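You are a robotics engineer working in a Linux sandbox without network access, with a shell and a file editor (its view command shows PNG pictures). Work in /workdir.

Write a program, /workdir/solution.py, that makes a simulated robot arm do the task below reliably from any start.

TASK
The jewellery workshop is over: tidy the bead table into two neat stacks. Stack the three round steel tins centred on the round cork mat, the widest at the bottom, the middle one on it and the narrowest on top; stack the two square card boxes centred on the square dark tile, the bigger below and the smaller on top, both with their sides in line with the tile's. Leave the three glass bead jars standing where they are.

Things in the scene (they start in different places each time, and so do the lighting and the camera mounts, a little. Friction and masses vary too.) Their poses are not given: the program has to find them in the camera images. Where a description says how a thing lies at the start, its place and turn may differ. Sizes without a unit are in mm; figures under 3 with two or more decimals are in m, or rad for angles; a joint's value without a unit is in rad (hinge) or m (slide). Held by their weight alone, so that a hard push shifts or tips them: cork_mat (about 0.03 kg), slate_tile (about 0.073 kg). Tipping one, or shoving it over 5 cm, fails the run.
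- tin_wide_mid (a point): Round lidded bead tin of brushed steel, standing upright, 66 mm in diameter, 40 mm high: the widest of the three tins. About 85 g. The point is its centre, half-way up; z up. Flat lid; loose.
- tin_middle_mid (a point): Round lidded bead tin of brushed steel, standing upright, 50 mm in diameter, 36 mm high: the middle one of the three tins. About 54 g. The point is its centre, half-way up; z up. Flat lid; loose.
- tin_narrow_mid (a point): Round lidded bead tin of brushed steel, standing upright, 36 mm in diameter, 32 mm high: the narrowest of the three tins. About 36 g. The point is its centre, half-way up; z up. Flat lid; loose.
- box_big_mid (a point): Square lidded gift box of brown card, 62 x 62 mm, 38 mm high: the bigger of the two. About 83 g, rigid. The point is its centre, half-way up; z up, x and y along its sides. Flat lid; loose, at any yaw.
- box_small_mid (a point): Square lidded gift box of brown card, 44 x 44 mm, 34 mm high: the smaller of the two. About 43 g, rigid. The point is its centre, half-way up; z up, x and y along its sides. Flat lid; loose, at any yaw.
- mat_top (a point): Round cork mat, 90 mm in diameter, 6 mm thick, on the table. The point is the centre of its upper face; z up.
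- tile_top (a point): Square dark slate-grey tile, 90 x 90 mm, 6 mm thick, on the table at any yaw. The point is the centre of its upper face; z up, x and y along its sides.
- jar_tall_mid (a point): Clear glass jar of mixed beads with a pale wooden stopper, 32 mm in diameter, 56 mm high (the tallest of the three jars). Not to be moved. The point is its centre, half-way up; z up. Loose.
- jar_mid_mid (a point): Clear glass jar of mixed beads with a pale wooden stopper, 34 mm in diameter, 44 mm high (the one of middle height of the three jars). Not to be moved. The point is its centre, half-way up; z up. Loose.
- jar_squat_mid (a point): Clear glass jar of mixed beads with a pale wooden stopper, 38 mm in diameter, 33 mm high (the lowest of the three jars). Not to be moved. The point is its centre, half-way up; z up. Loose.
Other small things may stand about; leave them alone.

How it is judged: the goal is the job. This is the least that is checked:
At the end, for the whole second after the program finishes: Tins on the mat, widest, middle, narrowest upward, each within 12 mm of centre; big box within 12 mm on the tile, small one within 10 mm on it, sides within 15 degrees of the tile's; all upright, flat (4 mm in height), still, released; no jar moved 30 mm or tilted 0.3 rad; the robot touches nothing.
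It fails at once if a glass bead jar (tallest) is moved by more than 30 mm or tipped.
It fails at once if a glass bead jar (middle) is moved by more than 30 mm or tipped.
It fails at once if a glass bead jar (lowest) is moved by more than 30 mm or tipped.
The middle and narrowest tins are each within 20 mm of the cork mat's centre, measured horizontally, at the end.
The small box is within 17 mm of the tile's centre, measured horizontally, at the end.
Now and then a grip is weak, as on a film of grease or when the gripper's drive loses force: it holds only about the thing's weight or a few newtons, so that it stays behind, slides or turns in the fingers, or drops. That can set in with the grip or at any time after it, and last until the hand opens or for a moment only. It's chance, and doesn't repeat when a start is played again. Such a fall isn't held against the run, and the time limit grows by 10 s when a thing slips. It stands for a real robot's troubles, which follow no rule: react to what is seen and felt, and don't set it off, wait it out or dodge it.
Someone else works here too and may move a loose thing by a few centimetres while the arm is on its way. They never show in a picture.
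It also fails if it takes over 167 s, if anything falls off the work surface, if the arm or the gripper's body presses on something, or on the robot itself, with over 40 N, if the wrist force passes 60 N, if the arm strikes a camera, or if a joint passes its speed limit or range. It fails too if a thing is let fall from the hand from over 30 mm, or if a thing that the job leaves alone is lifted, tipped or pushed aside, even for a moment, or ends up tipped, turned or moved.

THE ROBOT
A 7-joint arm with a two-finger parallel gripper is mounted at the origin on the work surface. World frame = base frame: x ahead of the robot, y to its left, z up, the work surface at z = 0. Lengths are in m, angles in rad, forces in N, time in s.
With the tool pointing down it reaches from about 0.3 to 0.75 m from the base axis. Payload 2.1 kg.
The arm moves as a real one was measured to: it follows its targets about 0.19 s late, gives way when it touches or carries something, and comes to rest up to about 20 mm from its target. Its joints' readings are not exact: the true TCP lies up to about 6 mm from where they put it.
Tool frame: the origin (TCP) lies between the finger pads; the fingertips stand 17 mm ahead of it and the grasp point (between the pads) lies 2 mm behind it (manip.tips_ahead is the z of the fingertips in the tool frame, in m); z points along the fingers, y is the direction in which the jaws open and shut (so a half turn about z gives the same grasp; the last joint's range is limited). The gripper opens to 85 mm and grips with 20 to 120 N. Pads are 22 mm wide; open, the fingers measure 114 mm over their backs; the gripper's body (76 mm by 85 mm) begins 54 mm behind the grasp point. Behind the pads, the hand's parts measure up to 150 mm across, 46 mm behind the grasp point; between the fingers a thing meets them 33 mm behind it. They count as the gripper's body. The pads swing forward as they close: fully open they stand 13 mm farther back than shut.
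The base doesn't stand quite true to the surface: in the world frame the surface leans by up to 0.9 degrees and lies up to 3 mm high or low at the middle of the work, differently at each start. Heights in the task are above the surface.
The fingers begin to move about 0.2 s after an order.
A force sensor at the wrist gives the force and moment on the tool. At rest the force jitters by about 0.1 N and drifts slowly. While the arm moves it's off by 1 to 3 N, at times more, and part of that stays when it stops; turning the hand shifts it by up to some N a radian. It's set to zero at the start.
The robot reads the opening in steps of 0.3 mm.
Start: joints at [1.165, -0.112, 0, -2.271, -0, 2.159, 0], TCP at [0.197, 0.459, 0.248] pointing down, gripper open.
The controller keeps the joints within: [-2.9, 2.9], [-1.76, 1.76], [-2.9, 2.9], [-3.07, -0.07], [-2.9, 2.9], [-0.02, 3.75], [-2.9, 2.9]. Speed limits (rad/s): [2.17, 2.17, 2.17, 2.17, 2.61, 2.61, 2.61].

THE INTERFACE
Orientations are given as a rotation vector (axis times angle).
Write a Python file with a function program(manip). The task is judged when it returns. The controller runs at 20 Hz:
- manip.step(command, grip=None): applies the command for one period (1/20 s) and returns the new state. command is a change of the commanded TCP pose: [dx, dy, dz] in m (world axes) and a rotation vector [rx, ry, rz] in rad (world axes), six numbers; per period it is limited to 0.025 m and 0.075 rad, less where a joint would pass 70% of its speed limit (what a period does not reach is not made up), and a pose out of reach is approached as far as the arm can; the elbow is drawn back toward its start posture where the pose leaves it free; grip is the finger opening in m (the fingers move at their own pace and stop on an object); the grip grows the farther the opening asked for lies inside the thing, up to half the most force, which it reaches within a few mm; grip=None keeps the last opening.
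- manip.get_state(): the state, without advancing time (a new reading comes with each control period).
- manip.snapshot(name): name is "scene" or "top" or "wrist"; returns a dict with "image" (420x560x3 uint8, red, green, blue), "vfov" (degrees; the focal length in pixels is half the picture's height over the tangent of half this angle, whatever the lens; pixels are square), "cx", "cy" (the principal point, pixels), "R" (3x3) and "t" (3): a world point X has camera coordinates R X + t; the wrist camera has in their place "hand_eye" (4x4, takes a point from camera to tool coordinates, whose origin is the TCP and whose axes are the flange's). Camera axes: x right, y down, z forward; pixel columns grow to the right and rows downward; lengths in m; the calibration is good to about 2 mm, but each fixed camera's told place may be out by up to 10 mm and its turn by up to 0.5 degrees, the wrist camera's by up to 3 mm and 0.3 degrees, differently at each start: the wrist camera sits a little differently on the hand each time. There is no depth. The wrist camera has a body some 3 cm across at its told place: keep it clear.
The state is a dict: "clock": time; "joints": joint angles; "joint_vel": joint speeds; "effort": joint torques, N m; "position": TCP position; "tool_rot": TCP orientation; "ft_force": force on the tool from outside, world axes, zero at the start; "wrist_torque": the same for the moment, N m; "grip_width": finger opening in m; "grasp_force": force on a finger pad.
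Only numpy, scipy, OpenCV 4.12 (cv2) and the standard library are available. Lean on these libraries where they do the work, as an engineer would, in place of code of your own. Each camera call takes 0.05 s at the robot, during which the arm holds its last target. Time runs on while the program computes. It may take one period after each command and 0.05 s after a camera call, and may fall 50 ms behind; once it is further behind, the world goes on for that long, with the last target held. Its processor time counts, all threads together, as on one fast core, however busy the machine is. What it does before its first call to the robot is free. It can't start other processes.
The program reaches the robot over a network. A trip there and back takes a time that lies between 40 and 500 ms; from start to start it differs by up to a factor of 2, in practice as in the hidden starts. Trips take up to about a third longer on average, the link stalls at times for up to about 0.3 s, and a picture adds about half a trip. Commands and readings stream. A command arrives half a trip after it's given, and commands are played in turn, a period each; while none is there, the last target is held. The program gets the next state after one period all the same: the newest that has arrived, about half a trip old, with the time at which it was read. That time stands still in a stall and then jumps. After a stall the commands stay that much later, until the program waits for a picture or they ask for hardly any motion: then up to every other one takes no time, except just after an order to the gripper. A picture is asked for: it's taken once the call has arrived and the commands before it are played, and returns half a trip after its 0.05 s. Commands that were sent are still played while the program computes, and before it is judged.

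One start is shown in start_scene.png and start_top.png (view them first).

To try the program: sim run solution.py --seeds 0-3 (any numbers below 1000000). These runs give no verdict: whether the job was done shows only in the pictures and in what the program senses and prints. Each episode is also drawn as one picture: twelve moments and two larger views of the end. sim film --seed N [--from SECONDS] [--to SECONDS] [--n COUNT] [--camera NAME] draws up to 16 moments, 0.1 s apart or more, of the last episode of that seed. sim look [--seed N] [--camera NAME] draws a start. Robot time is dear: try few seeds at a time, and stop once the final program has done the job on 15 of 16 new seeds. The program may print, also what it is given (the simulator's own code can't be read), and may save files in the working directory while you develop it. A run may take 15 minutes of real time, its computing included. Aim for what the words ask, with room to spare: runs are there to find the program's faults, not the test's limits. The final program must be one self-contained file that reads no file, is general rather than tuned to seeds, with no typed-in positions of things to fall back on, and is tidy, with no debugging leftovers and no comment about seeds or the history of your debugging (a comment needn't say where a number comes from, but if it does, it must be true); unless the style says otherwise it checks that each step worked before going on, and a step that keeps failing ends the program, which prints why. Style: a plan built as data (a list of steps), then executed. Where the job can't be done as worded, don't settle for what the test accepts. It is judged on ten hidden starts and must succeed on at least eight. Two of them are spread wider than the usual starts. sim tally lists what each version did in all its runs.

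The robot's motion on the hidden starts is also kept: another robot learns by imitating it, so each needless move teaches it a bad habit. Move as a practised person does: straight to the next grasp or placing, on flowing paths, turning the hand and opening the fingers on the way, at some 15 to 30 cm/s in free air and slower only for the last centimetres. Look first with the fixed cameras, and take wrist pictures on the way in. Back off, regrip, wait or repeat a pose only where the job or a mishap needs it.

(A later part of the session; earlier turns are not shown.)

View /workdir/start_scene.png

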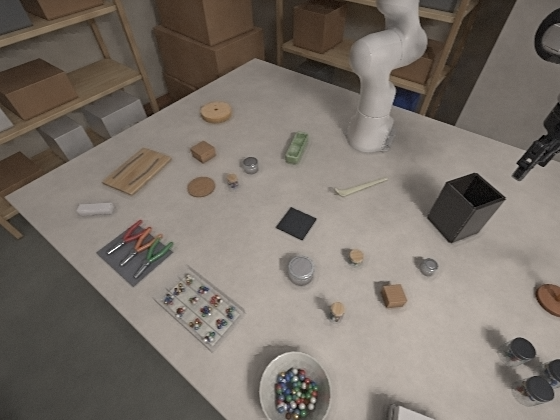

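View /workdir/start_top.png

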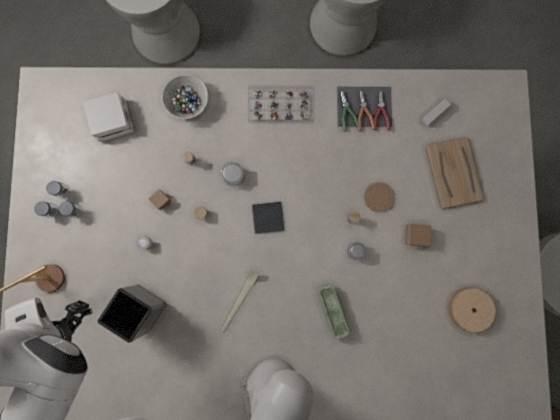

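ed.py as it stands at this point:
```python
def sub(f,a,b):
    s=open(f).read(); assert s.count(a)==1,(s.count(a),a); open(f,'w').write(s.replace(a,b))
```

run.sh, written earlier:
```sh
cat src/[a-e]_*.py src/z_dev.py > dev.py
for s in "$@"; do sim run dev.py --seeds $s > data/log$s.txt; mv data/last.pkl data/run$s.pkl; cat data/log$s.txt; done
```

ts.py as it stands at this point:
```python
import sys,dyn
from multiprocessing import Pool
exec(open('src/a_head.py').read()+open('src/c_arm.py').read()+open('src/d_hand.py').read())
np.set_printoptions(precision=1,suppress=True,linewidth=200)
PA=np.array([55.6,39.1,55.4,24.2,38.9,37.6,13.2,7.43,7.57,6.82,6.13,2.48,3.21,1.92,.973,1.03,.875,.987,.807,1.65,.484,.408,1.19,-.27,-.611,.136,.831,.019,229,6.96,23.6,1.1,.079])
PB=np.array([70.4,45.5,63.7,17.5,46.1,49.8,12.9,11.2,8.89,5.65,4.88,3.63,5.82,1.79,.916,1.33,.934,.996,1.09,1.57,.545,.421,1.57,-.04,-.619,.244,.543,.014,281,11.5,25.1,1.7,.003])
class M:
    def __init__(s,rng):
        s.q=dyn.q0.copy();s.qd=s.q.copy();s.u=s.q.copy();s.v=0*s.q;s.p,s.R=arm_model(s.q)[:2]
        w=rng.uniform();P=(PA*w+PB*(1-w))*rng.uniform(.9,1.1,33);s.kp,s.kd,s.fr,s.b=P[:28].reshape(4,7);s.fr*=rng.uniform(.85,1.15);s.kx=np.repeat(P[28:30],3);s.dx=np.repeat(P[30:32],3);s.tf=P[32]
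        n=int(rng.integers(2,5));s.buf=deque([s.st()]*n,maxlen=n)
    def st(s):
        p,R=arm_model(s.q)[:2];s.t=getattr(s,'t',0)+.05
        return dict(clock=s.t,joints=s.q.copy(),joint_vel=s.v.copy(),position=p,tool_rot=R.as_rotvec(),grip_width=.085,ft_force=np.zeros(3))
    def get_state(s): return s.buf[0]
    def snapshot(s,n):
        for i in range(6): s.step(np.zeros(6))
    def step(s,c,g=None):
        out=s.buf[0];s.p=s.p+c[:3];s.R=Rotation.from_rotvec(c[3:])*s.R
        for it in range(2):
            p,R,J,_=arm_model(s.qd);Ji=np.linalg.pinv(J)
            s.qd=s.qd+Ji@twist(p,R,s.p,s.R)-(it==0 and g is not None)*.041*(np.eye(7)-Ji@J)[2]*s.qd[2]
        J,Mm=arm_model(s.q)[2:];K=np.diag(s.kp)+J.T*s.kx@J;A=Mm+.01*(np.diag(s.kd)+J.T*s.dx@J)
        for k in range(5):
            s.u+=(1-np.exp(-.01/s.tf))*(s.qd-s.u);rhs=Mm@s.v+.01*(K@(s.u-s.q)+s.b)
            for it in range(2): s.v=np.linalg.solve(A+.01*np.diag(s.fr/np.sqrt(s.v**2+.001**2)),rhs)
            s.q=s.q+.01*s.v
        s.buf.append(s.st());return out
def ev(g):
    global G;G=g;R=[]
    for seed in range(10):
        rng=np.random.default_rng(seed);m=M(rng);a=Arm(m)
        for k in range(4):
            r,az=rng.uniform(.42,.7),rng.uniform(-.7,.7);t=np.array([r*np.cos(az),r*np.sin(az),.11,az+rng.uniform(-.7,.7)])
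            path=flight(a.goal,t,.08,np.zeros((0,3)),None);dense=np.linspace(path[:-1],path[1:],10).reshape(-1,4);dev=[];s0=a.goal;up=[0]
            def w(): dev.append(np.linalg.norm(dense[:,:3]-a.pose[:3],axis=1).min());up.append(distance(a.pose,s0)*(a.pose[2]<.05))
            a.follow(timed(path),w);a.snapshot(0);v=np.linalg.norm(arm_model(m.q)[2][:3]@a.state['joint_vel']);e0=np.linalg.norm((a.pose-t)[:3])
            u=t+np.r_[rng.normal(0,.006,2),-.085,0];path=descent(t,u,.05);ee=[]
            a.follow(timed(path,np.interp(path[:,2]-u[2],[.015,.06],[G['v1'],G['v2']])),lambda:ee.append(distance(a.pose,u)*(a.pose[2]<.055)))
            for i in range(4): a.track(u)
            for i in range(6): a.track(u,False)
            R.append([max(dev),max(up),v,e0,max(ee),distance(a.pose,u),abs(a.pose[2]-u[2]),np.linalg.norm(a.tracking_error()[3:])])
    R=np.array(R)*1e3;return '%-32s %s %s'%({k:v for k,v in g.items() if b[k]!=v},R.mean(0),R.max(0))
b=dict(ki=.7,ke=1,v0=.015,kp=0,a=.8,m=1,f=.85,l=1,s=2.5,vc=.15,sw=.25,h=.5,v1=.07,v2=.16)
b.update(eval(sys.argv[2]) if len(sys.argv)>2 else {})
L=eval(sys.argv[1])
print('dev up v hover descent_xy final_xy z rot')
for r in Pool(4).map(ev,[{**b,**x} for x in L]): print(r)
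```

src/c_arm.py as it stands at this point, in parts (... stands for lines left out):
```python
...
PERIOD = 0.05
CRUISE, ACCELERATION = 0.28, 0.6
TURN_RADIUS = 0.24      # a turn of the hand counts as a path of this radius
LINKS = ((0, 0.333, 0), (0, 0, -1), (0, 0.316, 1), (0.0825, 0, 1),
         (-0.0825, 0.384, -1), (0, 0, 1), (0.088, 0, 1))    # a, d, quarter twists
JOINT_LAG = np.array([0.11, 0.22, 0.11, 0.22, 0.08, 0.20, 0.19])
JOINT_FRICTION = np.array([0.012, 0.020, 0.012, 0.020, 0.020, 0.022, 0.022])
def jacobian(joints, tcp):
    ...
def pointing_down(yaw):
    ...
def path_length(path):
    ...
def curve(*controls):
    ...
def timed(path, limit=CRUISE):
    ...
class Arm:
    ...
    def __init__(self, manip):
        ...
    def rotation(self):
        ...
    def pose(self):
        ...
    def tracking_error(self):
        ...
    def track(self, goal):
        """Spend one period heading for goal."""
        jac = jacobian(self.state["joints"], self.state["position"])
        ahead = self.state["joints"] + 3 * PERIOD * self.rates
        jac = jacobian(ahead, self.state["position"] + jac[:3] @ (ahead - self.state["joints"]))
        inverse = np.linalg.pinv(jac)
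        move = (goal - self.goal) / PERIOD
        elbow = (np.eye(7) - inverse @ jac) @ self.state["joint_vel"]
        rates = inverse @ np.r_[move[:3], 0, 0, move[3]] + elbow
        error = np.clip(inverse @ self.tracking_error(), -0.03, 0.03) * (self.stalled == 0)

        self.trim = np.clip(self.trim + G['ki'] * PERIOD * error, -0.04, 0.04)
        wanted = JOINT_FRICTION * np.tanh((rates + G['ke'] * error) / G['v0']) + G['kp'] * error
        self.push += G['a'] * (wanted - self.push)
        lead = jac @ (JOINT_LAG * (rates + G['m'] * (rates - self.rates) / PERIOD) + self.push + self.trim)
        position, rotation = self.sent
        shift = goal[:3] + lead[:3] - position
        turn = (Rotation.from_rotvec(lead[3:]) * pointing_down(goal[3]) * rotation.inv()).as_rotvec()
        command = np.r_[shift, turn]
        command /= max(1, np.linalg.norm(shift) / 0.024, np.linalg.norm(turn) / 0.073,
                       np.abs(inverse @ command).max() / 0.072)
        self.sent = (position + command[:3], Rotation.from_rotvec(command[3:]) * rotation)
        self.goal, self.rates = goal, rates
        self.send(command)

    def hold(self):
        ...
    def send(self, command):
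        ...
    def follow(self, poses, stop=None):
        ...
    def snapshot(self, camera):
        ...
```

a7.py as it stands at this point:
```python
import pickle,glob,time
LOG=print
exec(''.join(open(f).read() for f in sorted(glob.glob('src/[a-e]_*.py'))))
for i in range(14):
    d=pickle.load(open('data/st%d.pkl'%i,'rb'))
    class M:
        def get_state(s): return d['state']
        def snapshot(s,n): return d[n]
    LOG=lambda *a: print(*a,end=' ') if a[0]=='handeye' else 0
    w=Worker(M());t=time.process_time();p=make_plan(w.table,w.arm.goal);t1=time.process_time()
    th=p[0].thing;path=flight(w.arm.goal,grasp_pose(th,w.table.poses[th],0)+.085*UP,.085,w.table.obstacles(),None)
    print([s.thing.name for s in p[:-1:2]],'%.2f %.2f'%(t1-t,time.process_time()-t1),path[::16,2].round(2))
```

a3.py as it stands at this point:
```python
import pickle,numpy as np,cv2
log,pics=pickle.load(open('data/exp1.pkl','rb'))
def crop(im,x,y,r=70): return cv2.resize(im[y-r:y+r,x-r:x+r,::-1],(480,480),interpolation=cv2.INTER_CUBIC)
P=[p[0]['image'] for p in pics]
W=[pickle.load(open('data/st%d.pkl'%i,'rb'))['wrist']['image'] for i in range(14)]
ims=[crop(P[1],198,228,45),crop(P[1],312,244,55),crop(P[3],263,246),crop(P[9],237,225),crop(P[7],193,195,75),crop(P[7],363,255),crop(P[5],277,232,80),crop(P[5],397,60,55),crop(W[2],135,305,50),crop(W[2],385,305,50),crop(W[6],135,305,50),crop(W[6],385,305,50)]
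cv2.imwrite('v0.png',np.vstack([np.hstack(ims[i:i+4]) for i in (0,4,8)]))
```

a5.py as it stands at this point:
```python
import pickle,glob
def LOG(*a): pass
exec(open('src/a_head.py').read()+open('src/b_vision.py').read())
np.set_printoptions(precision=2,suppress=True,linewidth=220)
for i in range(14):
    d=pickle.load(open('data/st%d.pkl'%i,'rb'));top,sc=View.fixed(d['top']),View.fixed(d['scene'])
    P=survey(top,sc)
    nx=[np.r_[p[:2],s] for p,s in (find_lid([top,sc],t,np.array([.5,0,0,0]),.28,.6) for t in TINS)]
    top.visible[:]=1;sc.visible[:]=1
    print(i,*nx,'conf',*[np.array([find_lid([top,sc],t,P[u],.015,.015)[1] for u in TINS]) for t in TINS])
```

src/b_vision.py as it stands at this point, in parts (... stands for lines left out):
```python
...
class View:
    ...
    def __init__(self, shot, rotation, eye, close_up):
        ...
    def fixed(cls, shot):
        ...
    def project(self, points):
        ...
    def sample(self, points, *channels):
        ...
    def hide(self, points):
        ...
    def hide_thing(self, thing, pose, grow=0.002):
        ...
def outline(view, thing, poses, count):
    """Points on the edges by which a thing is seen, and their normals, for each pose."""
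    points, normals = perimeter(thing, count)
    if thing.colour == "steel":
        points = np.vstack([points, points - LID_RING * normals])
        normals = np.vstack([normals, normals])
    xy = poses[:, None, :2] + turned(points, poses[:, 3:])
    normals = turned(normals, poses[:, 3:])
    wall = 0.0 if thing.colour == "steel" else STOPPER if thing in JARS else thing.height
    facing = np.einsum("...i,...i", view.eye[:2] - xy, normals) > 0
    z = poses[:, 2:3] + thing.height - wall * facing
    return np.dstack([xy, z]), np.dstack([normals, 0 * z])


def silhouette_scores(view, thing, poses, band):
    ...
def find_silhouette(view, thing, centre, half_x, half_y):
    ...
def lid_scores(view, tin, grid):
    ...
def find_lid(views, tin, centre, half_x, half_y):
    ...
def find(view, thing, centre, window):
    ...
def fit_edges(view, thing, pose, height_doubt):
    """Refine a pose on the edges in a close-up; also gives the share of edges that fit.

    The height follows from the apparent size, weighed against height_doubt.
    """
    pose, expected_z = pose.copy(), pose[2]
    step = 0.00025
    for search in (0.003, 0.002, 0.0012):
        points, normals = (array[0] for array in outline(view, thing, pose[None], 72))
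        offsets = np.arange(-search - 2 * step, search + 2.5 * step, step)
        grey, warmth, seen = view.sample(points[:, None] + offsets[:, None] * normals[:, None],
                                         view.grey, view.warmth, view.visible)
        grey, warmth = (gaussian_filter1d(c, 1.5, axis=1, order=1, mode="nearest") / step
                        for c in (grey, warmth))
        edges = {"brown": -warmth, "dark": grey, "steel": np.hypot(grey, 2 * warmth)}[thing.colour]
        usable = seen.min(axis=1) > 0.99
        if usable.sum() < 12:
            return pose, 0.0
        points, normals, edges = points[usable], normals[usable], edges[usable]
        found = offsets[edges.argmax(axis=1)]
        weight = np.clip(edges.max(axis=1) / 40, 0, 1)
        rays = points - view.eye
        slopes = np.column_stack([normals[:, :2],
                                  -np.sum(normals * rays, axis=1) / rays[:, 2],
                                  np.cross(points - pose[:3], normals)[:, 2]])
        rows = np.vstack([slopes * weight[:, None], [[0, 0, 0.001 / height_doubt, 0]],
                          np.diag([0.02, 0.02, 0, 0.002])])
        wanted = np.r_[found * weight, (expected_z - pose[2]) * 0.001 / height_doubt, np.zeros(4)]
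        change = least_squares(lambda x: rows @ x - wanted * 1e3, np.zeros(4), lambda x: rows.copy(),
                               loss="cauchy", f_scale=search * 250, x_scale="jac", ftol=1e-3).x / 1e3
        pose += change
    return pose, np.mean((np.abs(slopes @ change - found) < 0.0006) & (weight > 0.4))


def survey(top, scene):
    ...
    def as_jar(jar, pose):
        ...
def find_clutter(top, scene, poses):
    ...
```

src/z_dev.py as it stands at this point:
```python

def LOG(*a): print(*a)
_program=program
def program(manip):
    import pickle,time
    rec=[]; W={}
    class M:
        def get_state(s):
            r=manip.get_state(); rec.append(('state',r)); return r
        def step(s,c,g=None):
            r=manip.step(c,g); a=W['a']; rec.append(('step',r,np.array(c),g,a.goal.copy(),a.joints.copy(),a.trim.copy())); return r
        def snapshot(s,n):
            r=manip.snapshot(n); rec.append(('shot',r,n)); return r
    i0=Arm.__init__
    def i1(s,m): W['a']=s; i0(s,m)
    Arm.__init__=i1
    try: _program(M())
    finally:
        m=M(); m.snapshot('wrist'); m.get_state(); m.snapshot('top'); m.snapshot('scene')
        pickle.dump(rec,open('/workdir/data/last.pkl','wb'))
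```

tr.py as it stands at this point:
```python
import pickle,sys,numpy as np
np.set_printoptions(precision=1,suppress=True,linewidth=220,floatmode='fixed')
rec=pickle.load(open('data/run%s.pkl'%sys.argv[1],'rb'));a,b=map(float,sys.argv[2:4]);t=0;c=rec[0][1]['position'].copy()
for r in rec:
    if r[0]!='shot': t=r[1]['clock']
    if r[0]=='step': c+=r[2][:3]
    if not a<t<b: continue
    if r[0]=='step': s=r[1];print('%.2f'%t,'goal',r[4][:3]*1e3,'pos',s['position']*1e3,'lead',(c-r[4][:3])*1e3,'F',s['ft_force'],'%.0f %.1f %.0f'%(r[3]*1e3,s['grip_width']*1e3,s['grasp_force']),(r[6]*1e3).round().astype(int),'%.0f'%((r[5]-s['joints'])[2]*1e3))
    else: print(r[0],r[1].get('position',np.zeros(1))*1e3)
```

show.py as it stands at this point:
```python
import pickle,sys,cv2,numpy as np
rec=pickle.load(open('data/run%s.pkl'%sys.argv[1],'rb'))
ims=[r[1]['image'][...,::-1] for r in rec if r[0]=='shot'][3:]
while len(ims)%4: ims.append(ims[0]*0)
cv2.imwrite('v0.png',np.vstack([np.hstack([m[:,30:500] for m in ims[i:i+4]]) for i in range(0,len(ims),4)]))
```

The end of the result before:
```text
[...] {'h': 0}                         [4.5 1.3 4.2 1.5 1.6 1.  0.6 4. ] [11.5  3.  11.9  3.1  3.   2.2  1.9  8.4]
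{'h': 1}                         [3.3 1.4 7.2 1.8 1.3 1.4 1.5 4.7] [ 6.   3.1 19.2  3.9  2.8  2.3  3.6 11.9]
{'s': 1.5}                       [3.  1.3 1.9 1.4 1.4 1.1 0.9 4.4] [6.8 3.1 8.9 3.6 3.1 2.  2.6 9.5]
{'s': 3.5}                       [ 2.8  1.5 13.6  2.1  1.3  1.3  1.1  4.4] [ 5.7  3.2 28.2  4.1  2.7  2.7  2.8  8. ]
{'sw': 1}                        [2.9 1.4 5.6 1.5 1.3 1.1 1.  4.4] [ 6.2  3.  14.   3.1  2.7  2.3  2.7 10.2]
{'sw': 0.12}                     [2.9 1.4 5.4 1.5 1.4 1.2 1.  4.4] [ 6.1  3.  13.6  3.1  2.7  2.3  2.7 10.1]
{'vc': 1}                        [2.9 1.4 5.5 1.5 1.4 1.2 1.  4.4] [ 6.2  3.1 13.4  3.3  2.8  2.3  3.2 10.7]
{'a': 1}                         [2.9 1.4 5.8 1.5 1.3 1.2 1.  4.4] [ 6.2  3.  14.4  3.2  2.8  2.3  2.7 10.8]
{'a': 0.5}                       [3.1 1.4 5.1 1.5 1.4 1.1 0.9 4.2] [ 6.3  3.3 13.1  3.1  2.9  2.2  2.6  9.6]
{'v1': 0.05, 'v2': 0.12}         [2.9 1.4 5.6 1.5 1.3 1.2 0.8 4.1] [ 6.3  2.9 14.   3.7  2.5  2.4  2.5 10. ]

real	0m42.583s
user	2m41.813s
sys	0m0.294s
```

```bash
cd /workdir; cp src/c_arm.py c_arm_tunable.py; python3 - <<'E'
f='src/c_arm.py'
s=open(f).read()
for a,b in [("        self.swing += G['sw'] * (ELBOW_PULL * self.joints[2] - self.swing)\n",""),("* self.swing)","* ELBOW_PULL * self.joints[2])"),("\n        self.swing = 0.0",""),("self.backlog, self.swing, self.rates = 0, 0.0,","self.backlog, self.rates = 0,"),
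("        calm = 1 / (1 + (np.linalg.norm(jacobian[:3] @ rates) / G['vc']) ** 2)\n",""),("G['ki'] * calm","0.7"),("G['a']","0.7"),("G['ke'] * ",""),("G['v0']","0.012"),("G['m']","0.9"),("G['l'] * ",""),("G['f']","0.9"),("G['h'] * PERIOD * rates","rates * PERIOD / 2"),(" + G['kp'] * error",""),("-G['s'] * PERIOD","-2 * PERIOD"),("(1 + G['s'])","5"),("G['s']","2")]:
    assert a in s,a; s=s.replace(a,b)
open(f,'w').write(s)
E
cat > a10.py <<'E'
import pickle,glob
LOG=lambda *a:0
exec(''.join(open(f).read() for f in sorted(glob.glob('src/[a-e]_*.py'))))
np.set_printoptions(precision=1,suppress=True,linewidth=220)
log,pics=pickle.load(open('data/exp1.pkl','rb'));d=pickle.load(open('data/st4.pkl','rb'))
class M:
    def get_state(s): return d['state']
    def snapshot(s,n): return d[n]
w=Worker(M());P=w.table.poses;ims=[]
for k,(im,a,b,n) in enumerate(pics):
    d['wrist']=im;d['state']=b;v=w.camera.look();I=cv2.resize(im['image'][...,::-1],None,fx=4,fy=4,interpolation=cv2.INTER_CUBIC)
    for t in [TINS[1:],[TINS[0],BOXES[0]],[TILE],[MAT,*BOXES],TINS[:1]][k//2]:
        p=find(v,t,P[t],.04)
        if p is None: continue
        p,f=fit_edges(v,t,p,.01);print(k,t.name,p*1e3,'%.2f'%f,'b-a',(b['position']-a['position'])*1e3,'vb',arm_model(b['joints'])[2][:3]@b['joint_vel']*1e3,'va',arm_model(b['joints'])[2][:3]@a['joint_vel']*1e3)
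        uv=v.project(outline(v,t,p[None],72)[0][0])*4+1.5
        for u in uv: cv2.circle(I,tuple(int(round(x)) for x in u),1,(0,255,0),-1)
        if k%2: ims.append(cv2.getRectSubPix(I,(600,600),tuple(map(float,uv.mean(0)))))
ims+=[ims[0]*0]*3
cv2.imwrite('v0.png',np.vstack([np.hstack(ims[i:i+3]) for i in (0,3,6)]))
E
python3 a10.py; python3 tr.py 0 5.0 5.9 | cut -c1-90
```

View /workdir/v0.png

```text
0 middle tin [497.6 363.3  -3.9   0. ] 0.90 b-a [ 1.9  0.9 -2.6] vb [ 0.5  3.  -0.9] va [ 13.6   3.8 -22. ]
0 narrow tin [526.1 287.   -5.2  -0. ] 0.88 b-a [ 1.9  0.9 -2.6] vb [ 0.5  3.  -0.9] va [ 13.6   3.8 -22. ]
1 middle tin [497.2 363.   -3.8  -0. ] 0.83 b-a [-0.2  0.5 -0.1] vb [-0.5 -1.  -2. ] va [-0.1 -1.2 -1.6]
1 narrow tin [525.5 286.7  -4.7   0. ] 0.89 b-a [-0.2  0.5 -0.1] vb [-0.5 -1.  -2. ] va [-0.1 -1.2 -1.6]
2 wide tin [599.6  91.   -1.6  -0. ] 0.79 b-a [ 1.8 -7.3  0.5] vb [ 1.5 -3.5  1. ] va [ 11.2 -57.5   1.1]
2 big box [580.1 -28.2  -2.9 921.7] 0.96 b-a [ 1.8 -7.3  0.5] vb [ 1.5 -3.5  1. ] va [ 11.2 -57.5   1.1]
3 wide tin [599.   92.9  -2.1   0. ] 0.80 b-a [-0.   0.8 -0.2] vb [0.7 1.3 0.7] va [ 0.3  1.  -0.4]
3 big box [579.9 -26.4  -3.4 923.2] 0.96 b-a [-0.   0.8 -0.2] vb [0.7 1.3 0.7] va [ 0.3  1.  -0.4]
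4 slate tile [ 452.9 -337.4    3.1  618.6] 0.90 b-a [ -3.9 -13.9  -0.7] vb [ 6.7  0.9 -6.8] va [ -40.9 -103.6    7. ]
5 slate tile [ 453.3 -334.9    3.6  625.3] 0.94 b-a [ 0.8  0.7 -0.4] vb [ 0.9  1.9 -1.8] va [ 0.1  3.1 -3. ]
6 cork mat [ 603.5 -148.7    0.6    0. ] 1.00 b-a [ 5.6  6.4 -0.7] vb [ 5.3  5.  -1.8] va [37.5 50.4 -2.5]
6 big box [582.  -19.7  -0.7 944.4] 0.96 b-a [ 5.6  6.4 -0.7] vb [ 5.3  5.  -1.8] va [37.5 50.4 -2.5]
6 small box [672.1 -40.6  -6.4 991.2] 0.63 b-a [ 5.6  6.4 -0.7] vb [ 5.3  5.  -1.8] va [37.5 50.4 -2.5]
7 cork mat [ 601.6 -150.4    0.9   -0. ] 1.00 b-a [-0.  -0.6 -0.1] vb [-1.  -1.4  0.3] va [ 2.  -2.6  1.7]
7 big box [581.7 -21.1  -0.9 930.3] 0.92 b-a [-0.  -0.6 -0.1] vb [-1.  -1.4  0.3] va [ 2.  -2.6  1.7]
7 small box [671.4 -43.2  -6.  976.7] 0.62 b-a [-0.  -0.6 -0.1] vb [-1.  -1.4  0.3] va [ 2.  -2.6  1.7]
8 wide tin [598.6  96.5  -3.    0. ] 0.88 b-a [-0.7  9.  -0.3] vb [2.7 4.6 0.3] va [-9.8 56.4 -3.9]
9 wide tin [598.7  94.8  -3.7   0. ] 0.86 b-a [ 0.3 -1.  -0.3] vb [-0.3 -3.6 -1.7] va [ 3.6 -3.6  1. ]
5.06 goal [ 530.1 -355.3  122.2] pos [ 528.4 -310.8  131.8] lead [  8.6  -5.8 -10.8] F [ 0
5.10 goal [ 530.6 -360.5  118.8] pos [ 529.4 -320.8  129.1] lead [  6.9   1.3 -12.1] F [-0
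5.15 goal [ 530.9 -363.8  115.1] pos [ 530.3 -331.8  125.7] lead [  9.5   4.8 -10.3] F [-1
5.19 goal [ 531.0 -365.3  111.8] pos [ 530.9 -339.8  122.9] lead [ 7.9  4.5 -5.7] F [ 0.1 
5.25 goal [ 531.0 -365.9  109.2] pos [ 531.3 -348.9  119.0] lead [5.7 0.4 0.4] F [ 0.7 -3.
5.30 goal [ 531.0 -366.0  107.6] pos [ 531.3 -354.7  115.7] lead [ 0.5 -1.2  1.0] F [ 1.2 
5.35 goal [ 531.0 -366.0  106.9] pos [ 530.9 -358.6  112.3] lead [ 7.6 -6.5 19.5] F [ 0.9 
5.39 goal [ 531.0 -366.0  106.6] pos [ 530.3 -360.3  109.5] lead [ 9.6 -7.7 26.2] F [-0.2 
5.46 goal [ 531.0 -366.0  106.5] pos [ 530.7 -361.5  105.8] lead [10.7 -9.9 21.9] F [-0.2 
shot [0.0]
state [ 538.5 -370.2  115.8]
5.80 goal [ 531.2 -366.1  106.4] pos [ 539.7 -372.0  118.5] lead [-1.1 -2.7  2.2] F [ 1.2 
5.86 goal [ 531.6 -366.4  106.2] pos [ 540.6 -373.8  121.0] lead [ -3.4  -0.5 -10.1] F [ 0
5.89 goal [ 532.6 -367.1  105.7] pos [ 540.8 -374.4  121.8] lead [  0.3  -2.7 -15.4] F [ 0
```

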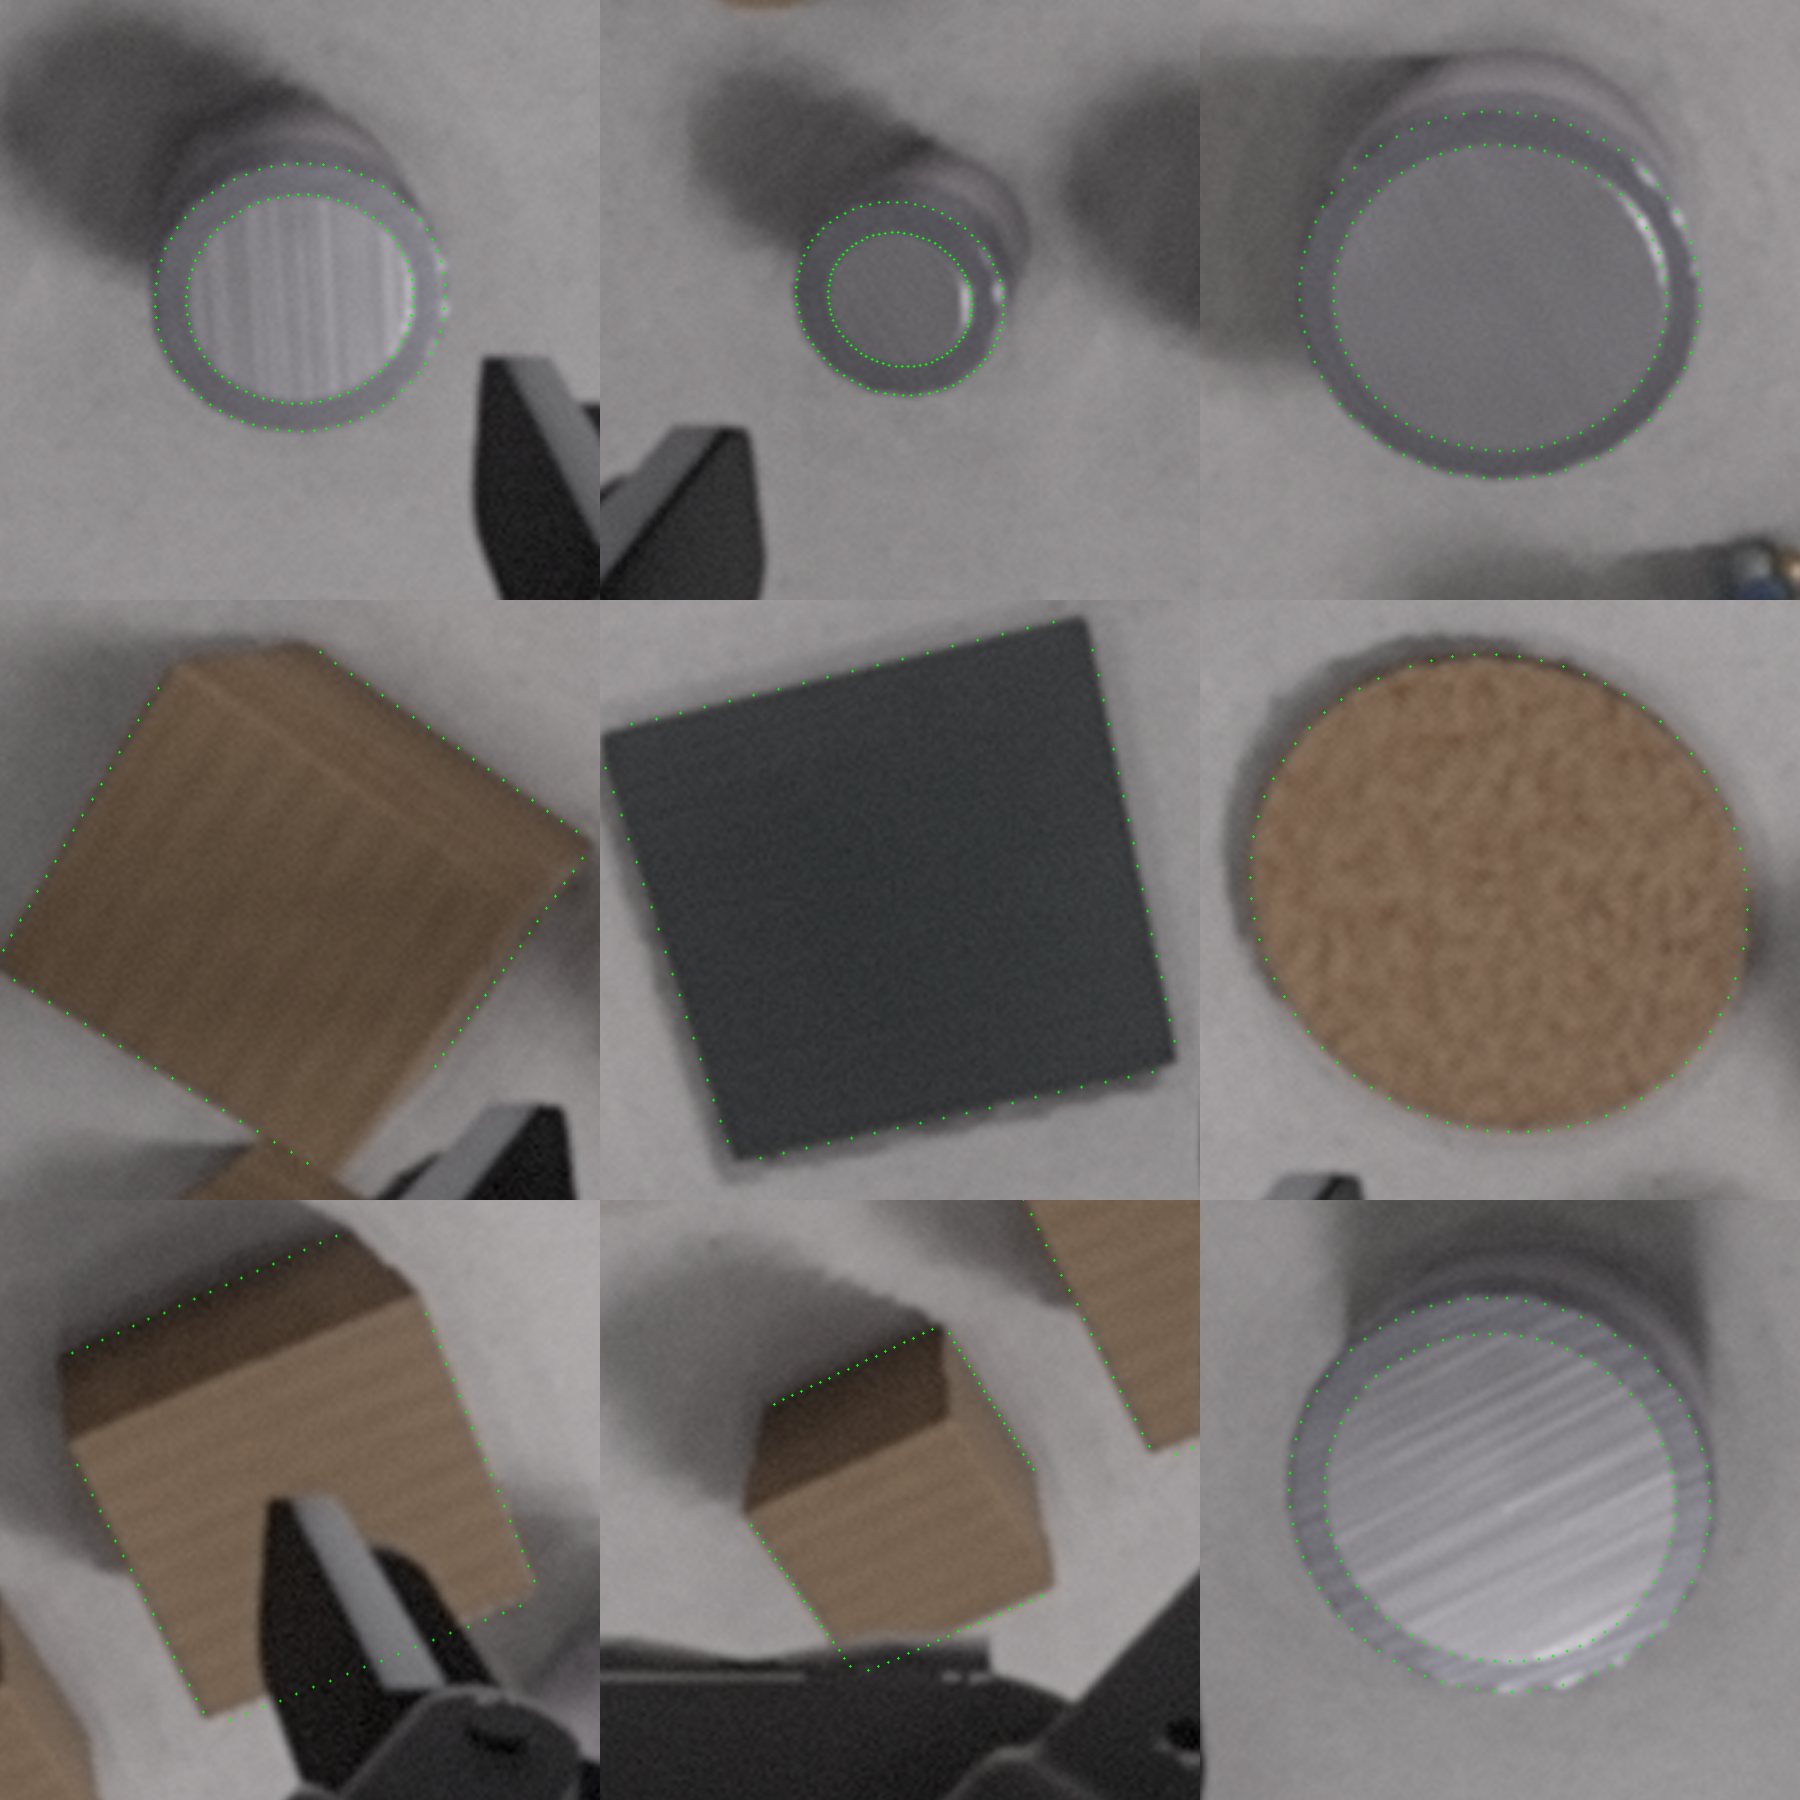

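```bash
cd /workdir; python3 - <<'E'
from ed import sub
f='src/b_vision.py'
sub(f,'''    z = poses[:, 2:3] + thing.height - wall * facing
''','''    z = poses[:, 2:3] + thing.height - wall * facing
    if thing in BOXES:
        xy -= LID_OVERHANG * normals * facing[..., None]
''')
sub(f,'''        edges = {"brown": -warmth, "dark": grey, "steel": np.hypot(grey, 2 * warmth)}[thing.colour]
''','''        edges = {"brown": 0.3 * np.abs(grey) - warmth, "dark": grey,
                 "steel": np.hypot(grey, 2 * warmth)}[thing.colour]
''')
sub('src/a_head.py','STOPPER = ',"LID_OVERHANG = 0.0008   # of a box's lid over its body\nSTOPPER = ")
f='src/z_dev.py'
sub(f,"def LOG(*a): print(*a)","""def LOG(*a):
    if len(a)==2 and isinstance(a[1],np.floating): print(a[0],'%.2f'%a[1],end=' | ')
    elif not isinstance(a[0],list): print(*a)""")
sub(f,"    i0=Arm.__init__","""    global fit_edges
    f0=fit_edges
    def fit_edges(v,t,p,d):
        r=f0(v,t,p,d); rec.append(('fit',dict(name=t.name,R=v.rotation,eye=v.eye,visible=v.visible>0,guess=p,doubt=d,pose=r[0].copy(),fit=r[1]))); return r
    i0=Arm.__init__""")
sub('tr.py',"if r[0]!='shot'","if r[0] in('step','state')")
E
cat > show.py <<'E'
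import pickle,sys,glob
exec(''.join(open(f).read() for f in sorted(glob.glob('src/[a-b]_*.py'))))
TH={t.name:t for t in (MAT,TILE,*TINS,*BOXES,*JARS)}
rec=pickle.load(open('data/run%s.pkl'%sys.argv[1],'rb'));ims=[];t=0
for r in rec:
    if r[0] in('step','state'): t=r[1]['clock']
    if r[0]=='shot': shot=r[1];ims.append(shot['image'][...,::-1].copy());first=True;cv2.putText(ims[-1],'%d: %.1f'%(len(ims)-4,t),(40,20),0,.6,(0,0,255))
    if r[0]=='fit':
        d=r[1];v=View(shot,d['R'],d['eye'],True)
        if first: ims[-1][cv2.Canny(d['visible'].astype('u1')*255,50,100)>0]=(255,100,0);first=False
        for u in v.project(outline(v,TH[d['name']],d['pose'][None],72)[0][0]): cv2.circle(ims[-1],tuple(int(round(x)) for x in u),0,(0,255,0) if d['fit']>.45 else (0,0,255),-1)
ims=ims[3:]
if len(sys.argv)>2: ims=eval('ims[%s]'%sys.argv[2])
while len(ims)%4: ims.append(ims[0]*0)
cv2.imwrite('v0.png',np.vstack([np.hstack([m[:,30:500] for m in ims[i:i+4]]) for i in range(0,len(ims),4)]))
E
bash run.sh 0 4; python3 show.py 4 :16
```

View /workdir/v0.png

```text
seed 0: ran (55.95 s, 0.36 s of it while the program computed)
  peaks (forces smoothed over 0.04 s; joint_speed as a share of its limit): {'wrist_N': 9.48, 'joint_speed': 0.51}
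  printed:
    slate tile 1.00 | cork mat 0.95 | big box 0.86 | small box 0.83 | jar 0.83 | jar 0.84 | jar 0.82 | lid 0.80 | lid 0.75 | lid 0.71 | nextlid 0.26 | handeye [-1.3  0.8  2.2]
    1.1 pick big box
      saw big box [ 537.8 -368.7   -2.9   59.5] [ 6.8 -4.2 -2.9] fit 0.99
      grip -0.53 0.085 room 0.0328
      closed [-1.6  0.7 -3.3  1.1] 0.0614 57.1
    7.7 place big box
      held [  1.7   0.  -18.3   0. ] [-0.6 -0.  -0.   5.2] fit 1.00
      saw slate tile [662.4 -23.5   2.3  37.4] [2.  1.  3.8] fit 1.00
      down True [-0.2 -0.6 -2.   3.3] room 0.0411
      saw big box [663.  -23.5   8.4  37.8] [0.8 0.7 0.1] fit 1.00
    12.7 pick wide tin
      saw wide tin [ 521.3 -166.5   -2.    -0. ] [ 2.2 -3.9 -1.7] fit 0.79
      saw tall jar [ 430.  -187.7   -2.     0. ] [-0.1  2.8 -0. ] fit 0.49
      grip -0.52 0.085 room 0.0345
      closed [ 0.6 -0.7  1.5 -6.6] 0.0646 66.0
    16.7 place wide tin
      held [ -0.9   0.  -22.    0. ] [0.7 0.1 0.1 0. ] fit 0.79
      saw cork mat [434.3  34.9   2.2  -0. ] [0.  3.  4.2] fit 0.90
      down True [ 0.7  0.  -3.6  3.5] room 0.1000
      saw wide tin [435.4  34.7   6.5  -0. ] [ 0.3 -0.3 -1.8] fit 0.75
    21.2 pick middle tin
      saw middle tin [6.32e+02 2.13e+02 6.00e-01 0.00e+00] [-0.3 -1.8  0.4] fit 0.90
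      saw middle jar [ 5.036e+02  1.918e+02  5.000e-01 -0.000e+00] [-1.7  6.4 -0. ] fit 0.51
      saw squat jar [ 6.528e+02  1.413e+02  6.000e-01 -0.000e+00] [-1.7  1.3 -0. ] fit 0.76
      grip -0.52 0.076 room 0.0223
      closed [ 1.7 -0.6  2.  -6.5] 0.0485 61.7
    25.8 place middle tin
      held [ -1.8   0.  -26.1   0. ] [-0.4 -0.1  2.5 -0. ] fit 0.90
      saw wide tin [435.4  34.3   5.6  -0. ] [ 0.  -0.4 -0.8] fit 0.87
      down True [ 0.8 -1.   0.3 -2.6] room 0.1000
      saw middle tin [439.2  33.2  45.4   0. ] [ 3.  -0.1 -0.3] fit 0.90
    31.4 pick small box
      saw small box [540.  408.    2.8   4. ] [-1.3  1.2  2.2] fit 0.99
      grip 0.07 0.070 room 0.1000
      closed [ 0.5  0.4 -0.6 -5.9] 0.0430 60.7
    36.2 place small box
      held [ -0.5   0.  -24.4   0. ] [-1.4  0.   2.7 -6.5] fit 1.00
      saw big box [663.1 -24.9  10.   37.9] [ 0.1 -1.5  1.6] fit 1.00
      saw narrow tin [ 694.5 -142.2   -3.3    0. ] [-0.2 -3.6 -4.7] fit 0.67
      down True [-0.2  0.  -5.  -6.1] room 0.0920
      saw small box [644.6 -35.5  57.3  37.4] [-18.3 -10.7   9.2] fit 0.75
      OFF
    41.6 pick narrow tin
      saw narrow tin [ 693.9 -137.8   -2.6   -0. ] [-0.6  4.4  0.7] fit 0.87
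      saw small box [656.4 -63.7  58.4  37.6] [ 11.8 -28.2   1.1] fit 0.82
      grip -0.91 0.062 room 0.0194
      closed [-0.   0.5  0.8  2.2] 0.0342 59.6
    47.2 place narrow tin
      held [  0.4   0.  -26.8   0. ] [ 2.5 -0.3  0.8 -0. ] fit 0.81
      saw middle tin [439.8  31.5  43.4   0. ] [ 0.6 -1.7 -2. ] fit 0.68
      down True [ 1.7 -0.6  0.4 -1.2] room 0.1000
      saw narrow tin [443.5  31.6  80.4  -0. ] [2.  0.6 1. ] fit 0.73
    52.6 withdraw None
    Both stacks are built.
seed 0 drawn, picture: /workdir/pics/film_17_0.png
1 run
seed 4: ran (54.73 s, 0.37 s of it while the program computed)
  peaks (forces smoothed over 0.04 s; joint_speed as a share of its limit): {'wrist_N': 7.88, 'joint_speed': 0.48}
  printed:
    slate tile 1.00 | cork mat 0.88 | big box 0.84 | small box 0.81 | jar 0.86 | jar 0.82 | jar 0.77 | lid 0.76 | lid 0.68 | lid 0.57 | nextlid 0.25 | handeye [ 0.7 -0.1 -1.2]
    1.0 pick wide tin
      saw wide tin [598.6  94.3  -2.4  -0. ] [15.5 -1.2 -2.4] fit 0.88
      saw big box [578.4 -23.    1.2  52.8] [ 1.  -0.4  2.4] fit 1.00
      grip 1.17 0.085 room 0.0446
      closed [-0.4  0.8  0.5  3. ] 0.0646 66.0
    6.3 place wide tin
      held [ -0.6   0.  -21.    0. ] [-2.5  0.4 11.2  0. ] fit 0.86
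      saw cork mat [ 601.5 -148.7    2.1   -0. ] [ 0.3 -1.1  2.7] fit 0.90
      saw squat jar [ 459.4 -189.9   -8.    -0. ] [-9.   1.8 -9.2] fit 0.94
      down True [-0.2 -1.4  6.7 -1.3] room 0.0564
      saw wide tin [ 604.  -146.1    6.1   -0. ] [ 2.7  4.  -2. ] fit 0.88
    10.5 pick middle tin
      saw middle tin [496.1 363.   -3.1  -0. ] [ 3.   1.3 -4.3] fit 0.75
      saw narrow tin [524.1 286.9  -4.6  -0. ] [-3.   0.  -3.9] fit 0.87
      saw middle jar [468.6 242.4  -2.4   0. ] [-4.5  2.4 -0. ] fit 0.57
      grip 1.17 0.076 room 0.0285
      closed [ 1.  -0.2  1.1 -0.4] 0.0485 61.7
    15.6 place middle tin
      held [ -0.2   0.  -25.1   0. ] [ 1.3 -0.5  1.7 -0. ] fit 0.68
      held [  1.1  -0.5 -23.4   0. ] [ 1.3 -0.6  1.6  0. ] fit 0.66
      held [  1.1  -0.5 -23.4   0. ] [-5.5  1.9  3.1  0. ] fit 0.55
      held [  1.1  -0.5 -23.4   0. ] [-5.9  2.2  3.9  0. ] fit 0.55
      held [  1.1  -0.5 -23.4   0. ] [  1.4  -0.7 -13.8  -0. ] fit 0.48
      held [  1.1  -0.5 -23.4   0. ] [ 13.   -1.8 -10.2  -0. ] fit 0.51
      held [  1.1  -0.5 -23.4   0. ] [-9.9 -0.  -0.  -0. ] fit 0.34
      saw wide tin [ 604.6 -148.2    5.     0. ] [ 0.5 -2.1 -1.1] fit 0.97
      down True [-0.1  1.6 -2.9 -2.1] room 0.1000
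      saw middle tin [ 605.1 -147.9   45.6    0. ] [ 0.6 -1.3  0.6] fit 0.78
    21.1 pick narrow tin
      saw narrow tin [524.8 289.8  -4.8  -0. ] [ 0.7  2.9 -0.2] fit 0.72
      saw middle jar [469.7 243.5  -2.5   0. ] [ 1.1  1.1 -0. ] fit 0.40
      grip 1.17 0.062 room 0.0326
      closed [ 0.5 -0.4  1.   1.4] 0.0342 59.5
    25.9 place narrow tin
      held [  0.1   0.  -27.1   0. ] [ 2.1 -0.5  0.6  0. ] fit 0.87
      saw middle tin [ 605.  -150.2   44.7    0. ] [-0.1 -2.3 -0.9] fit 0.82
      down True [ 0.9  0.7 -3.7 -0.6] room 0.1000
      saw narrow tin [ 606.5 -150.    78.8   -0. ] [ 0.7 -0.4 -1.9] fit 0.83
    31.2 pick big box
      saw big box [580.4 -22.8  -0.8  52.9] [ 2.   0.2 -2. ] fit 0.94
      grip -0.65 0.085 room 0.0316
      closed [ 0.8 -0.2  0.4  5.2] 0.0614 55.2
    36.2 place big box
      held [ -0.8   0.  -21.9   0. ] [-1.6 -0.2  1.4 -1.7] fit 1.00
      saw slate tile [ 453.4 -334.2    3.2   36. ] [-2.6 -3.6  5.6] fit 1.00
      saw squat jar [ 470.  -187.7   -8.    -0. ] [10.6  2.3 -0. ] fit 0.98
      down True [-1.1 -2.2  3.3  3.3] room 0.0788
      saw big box [ 454.3 -336.6   10.3   36.3] [ 2.  -0.2  1.1] fit 1.00
    41.5 pick small box
      saw small box [664.7 -45.1  -1.3  56.1] [ 0.4  0.6 -0.7] fit 1.00
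      grip -0.59 0.070 room 0.0276
      closed [ 0.3 -1.   1.  -0.2] 0.0430 60.7
    46.2 place small box
      held [ -0.8   0.  -26.    0. ] [-1.  -0.   2.5 10.8] fit 1.00
      saw big box [ 454.5 -337.1   10.5   36.1] [ 0.2 -0.5  0.2] fit 1.00
      down True [ 1.3 -0.  -1.7 -0.8] room 0.1000
      saw small box [ 446.3 -319.1   58.4   36.1] [-9.5 18.   9.9] fit 0.72
      OFF
    51.4 withdraw None
    Both stacks are built.
seed 4 drawn, picture: /workdir/pics/film_18_4.png
1 run
```

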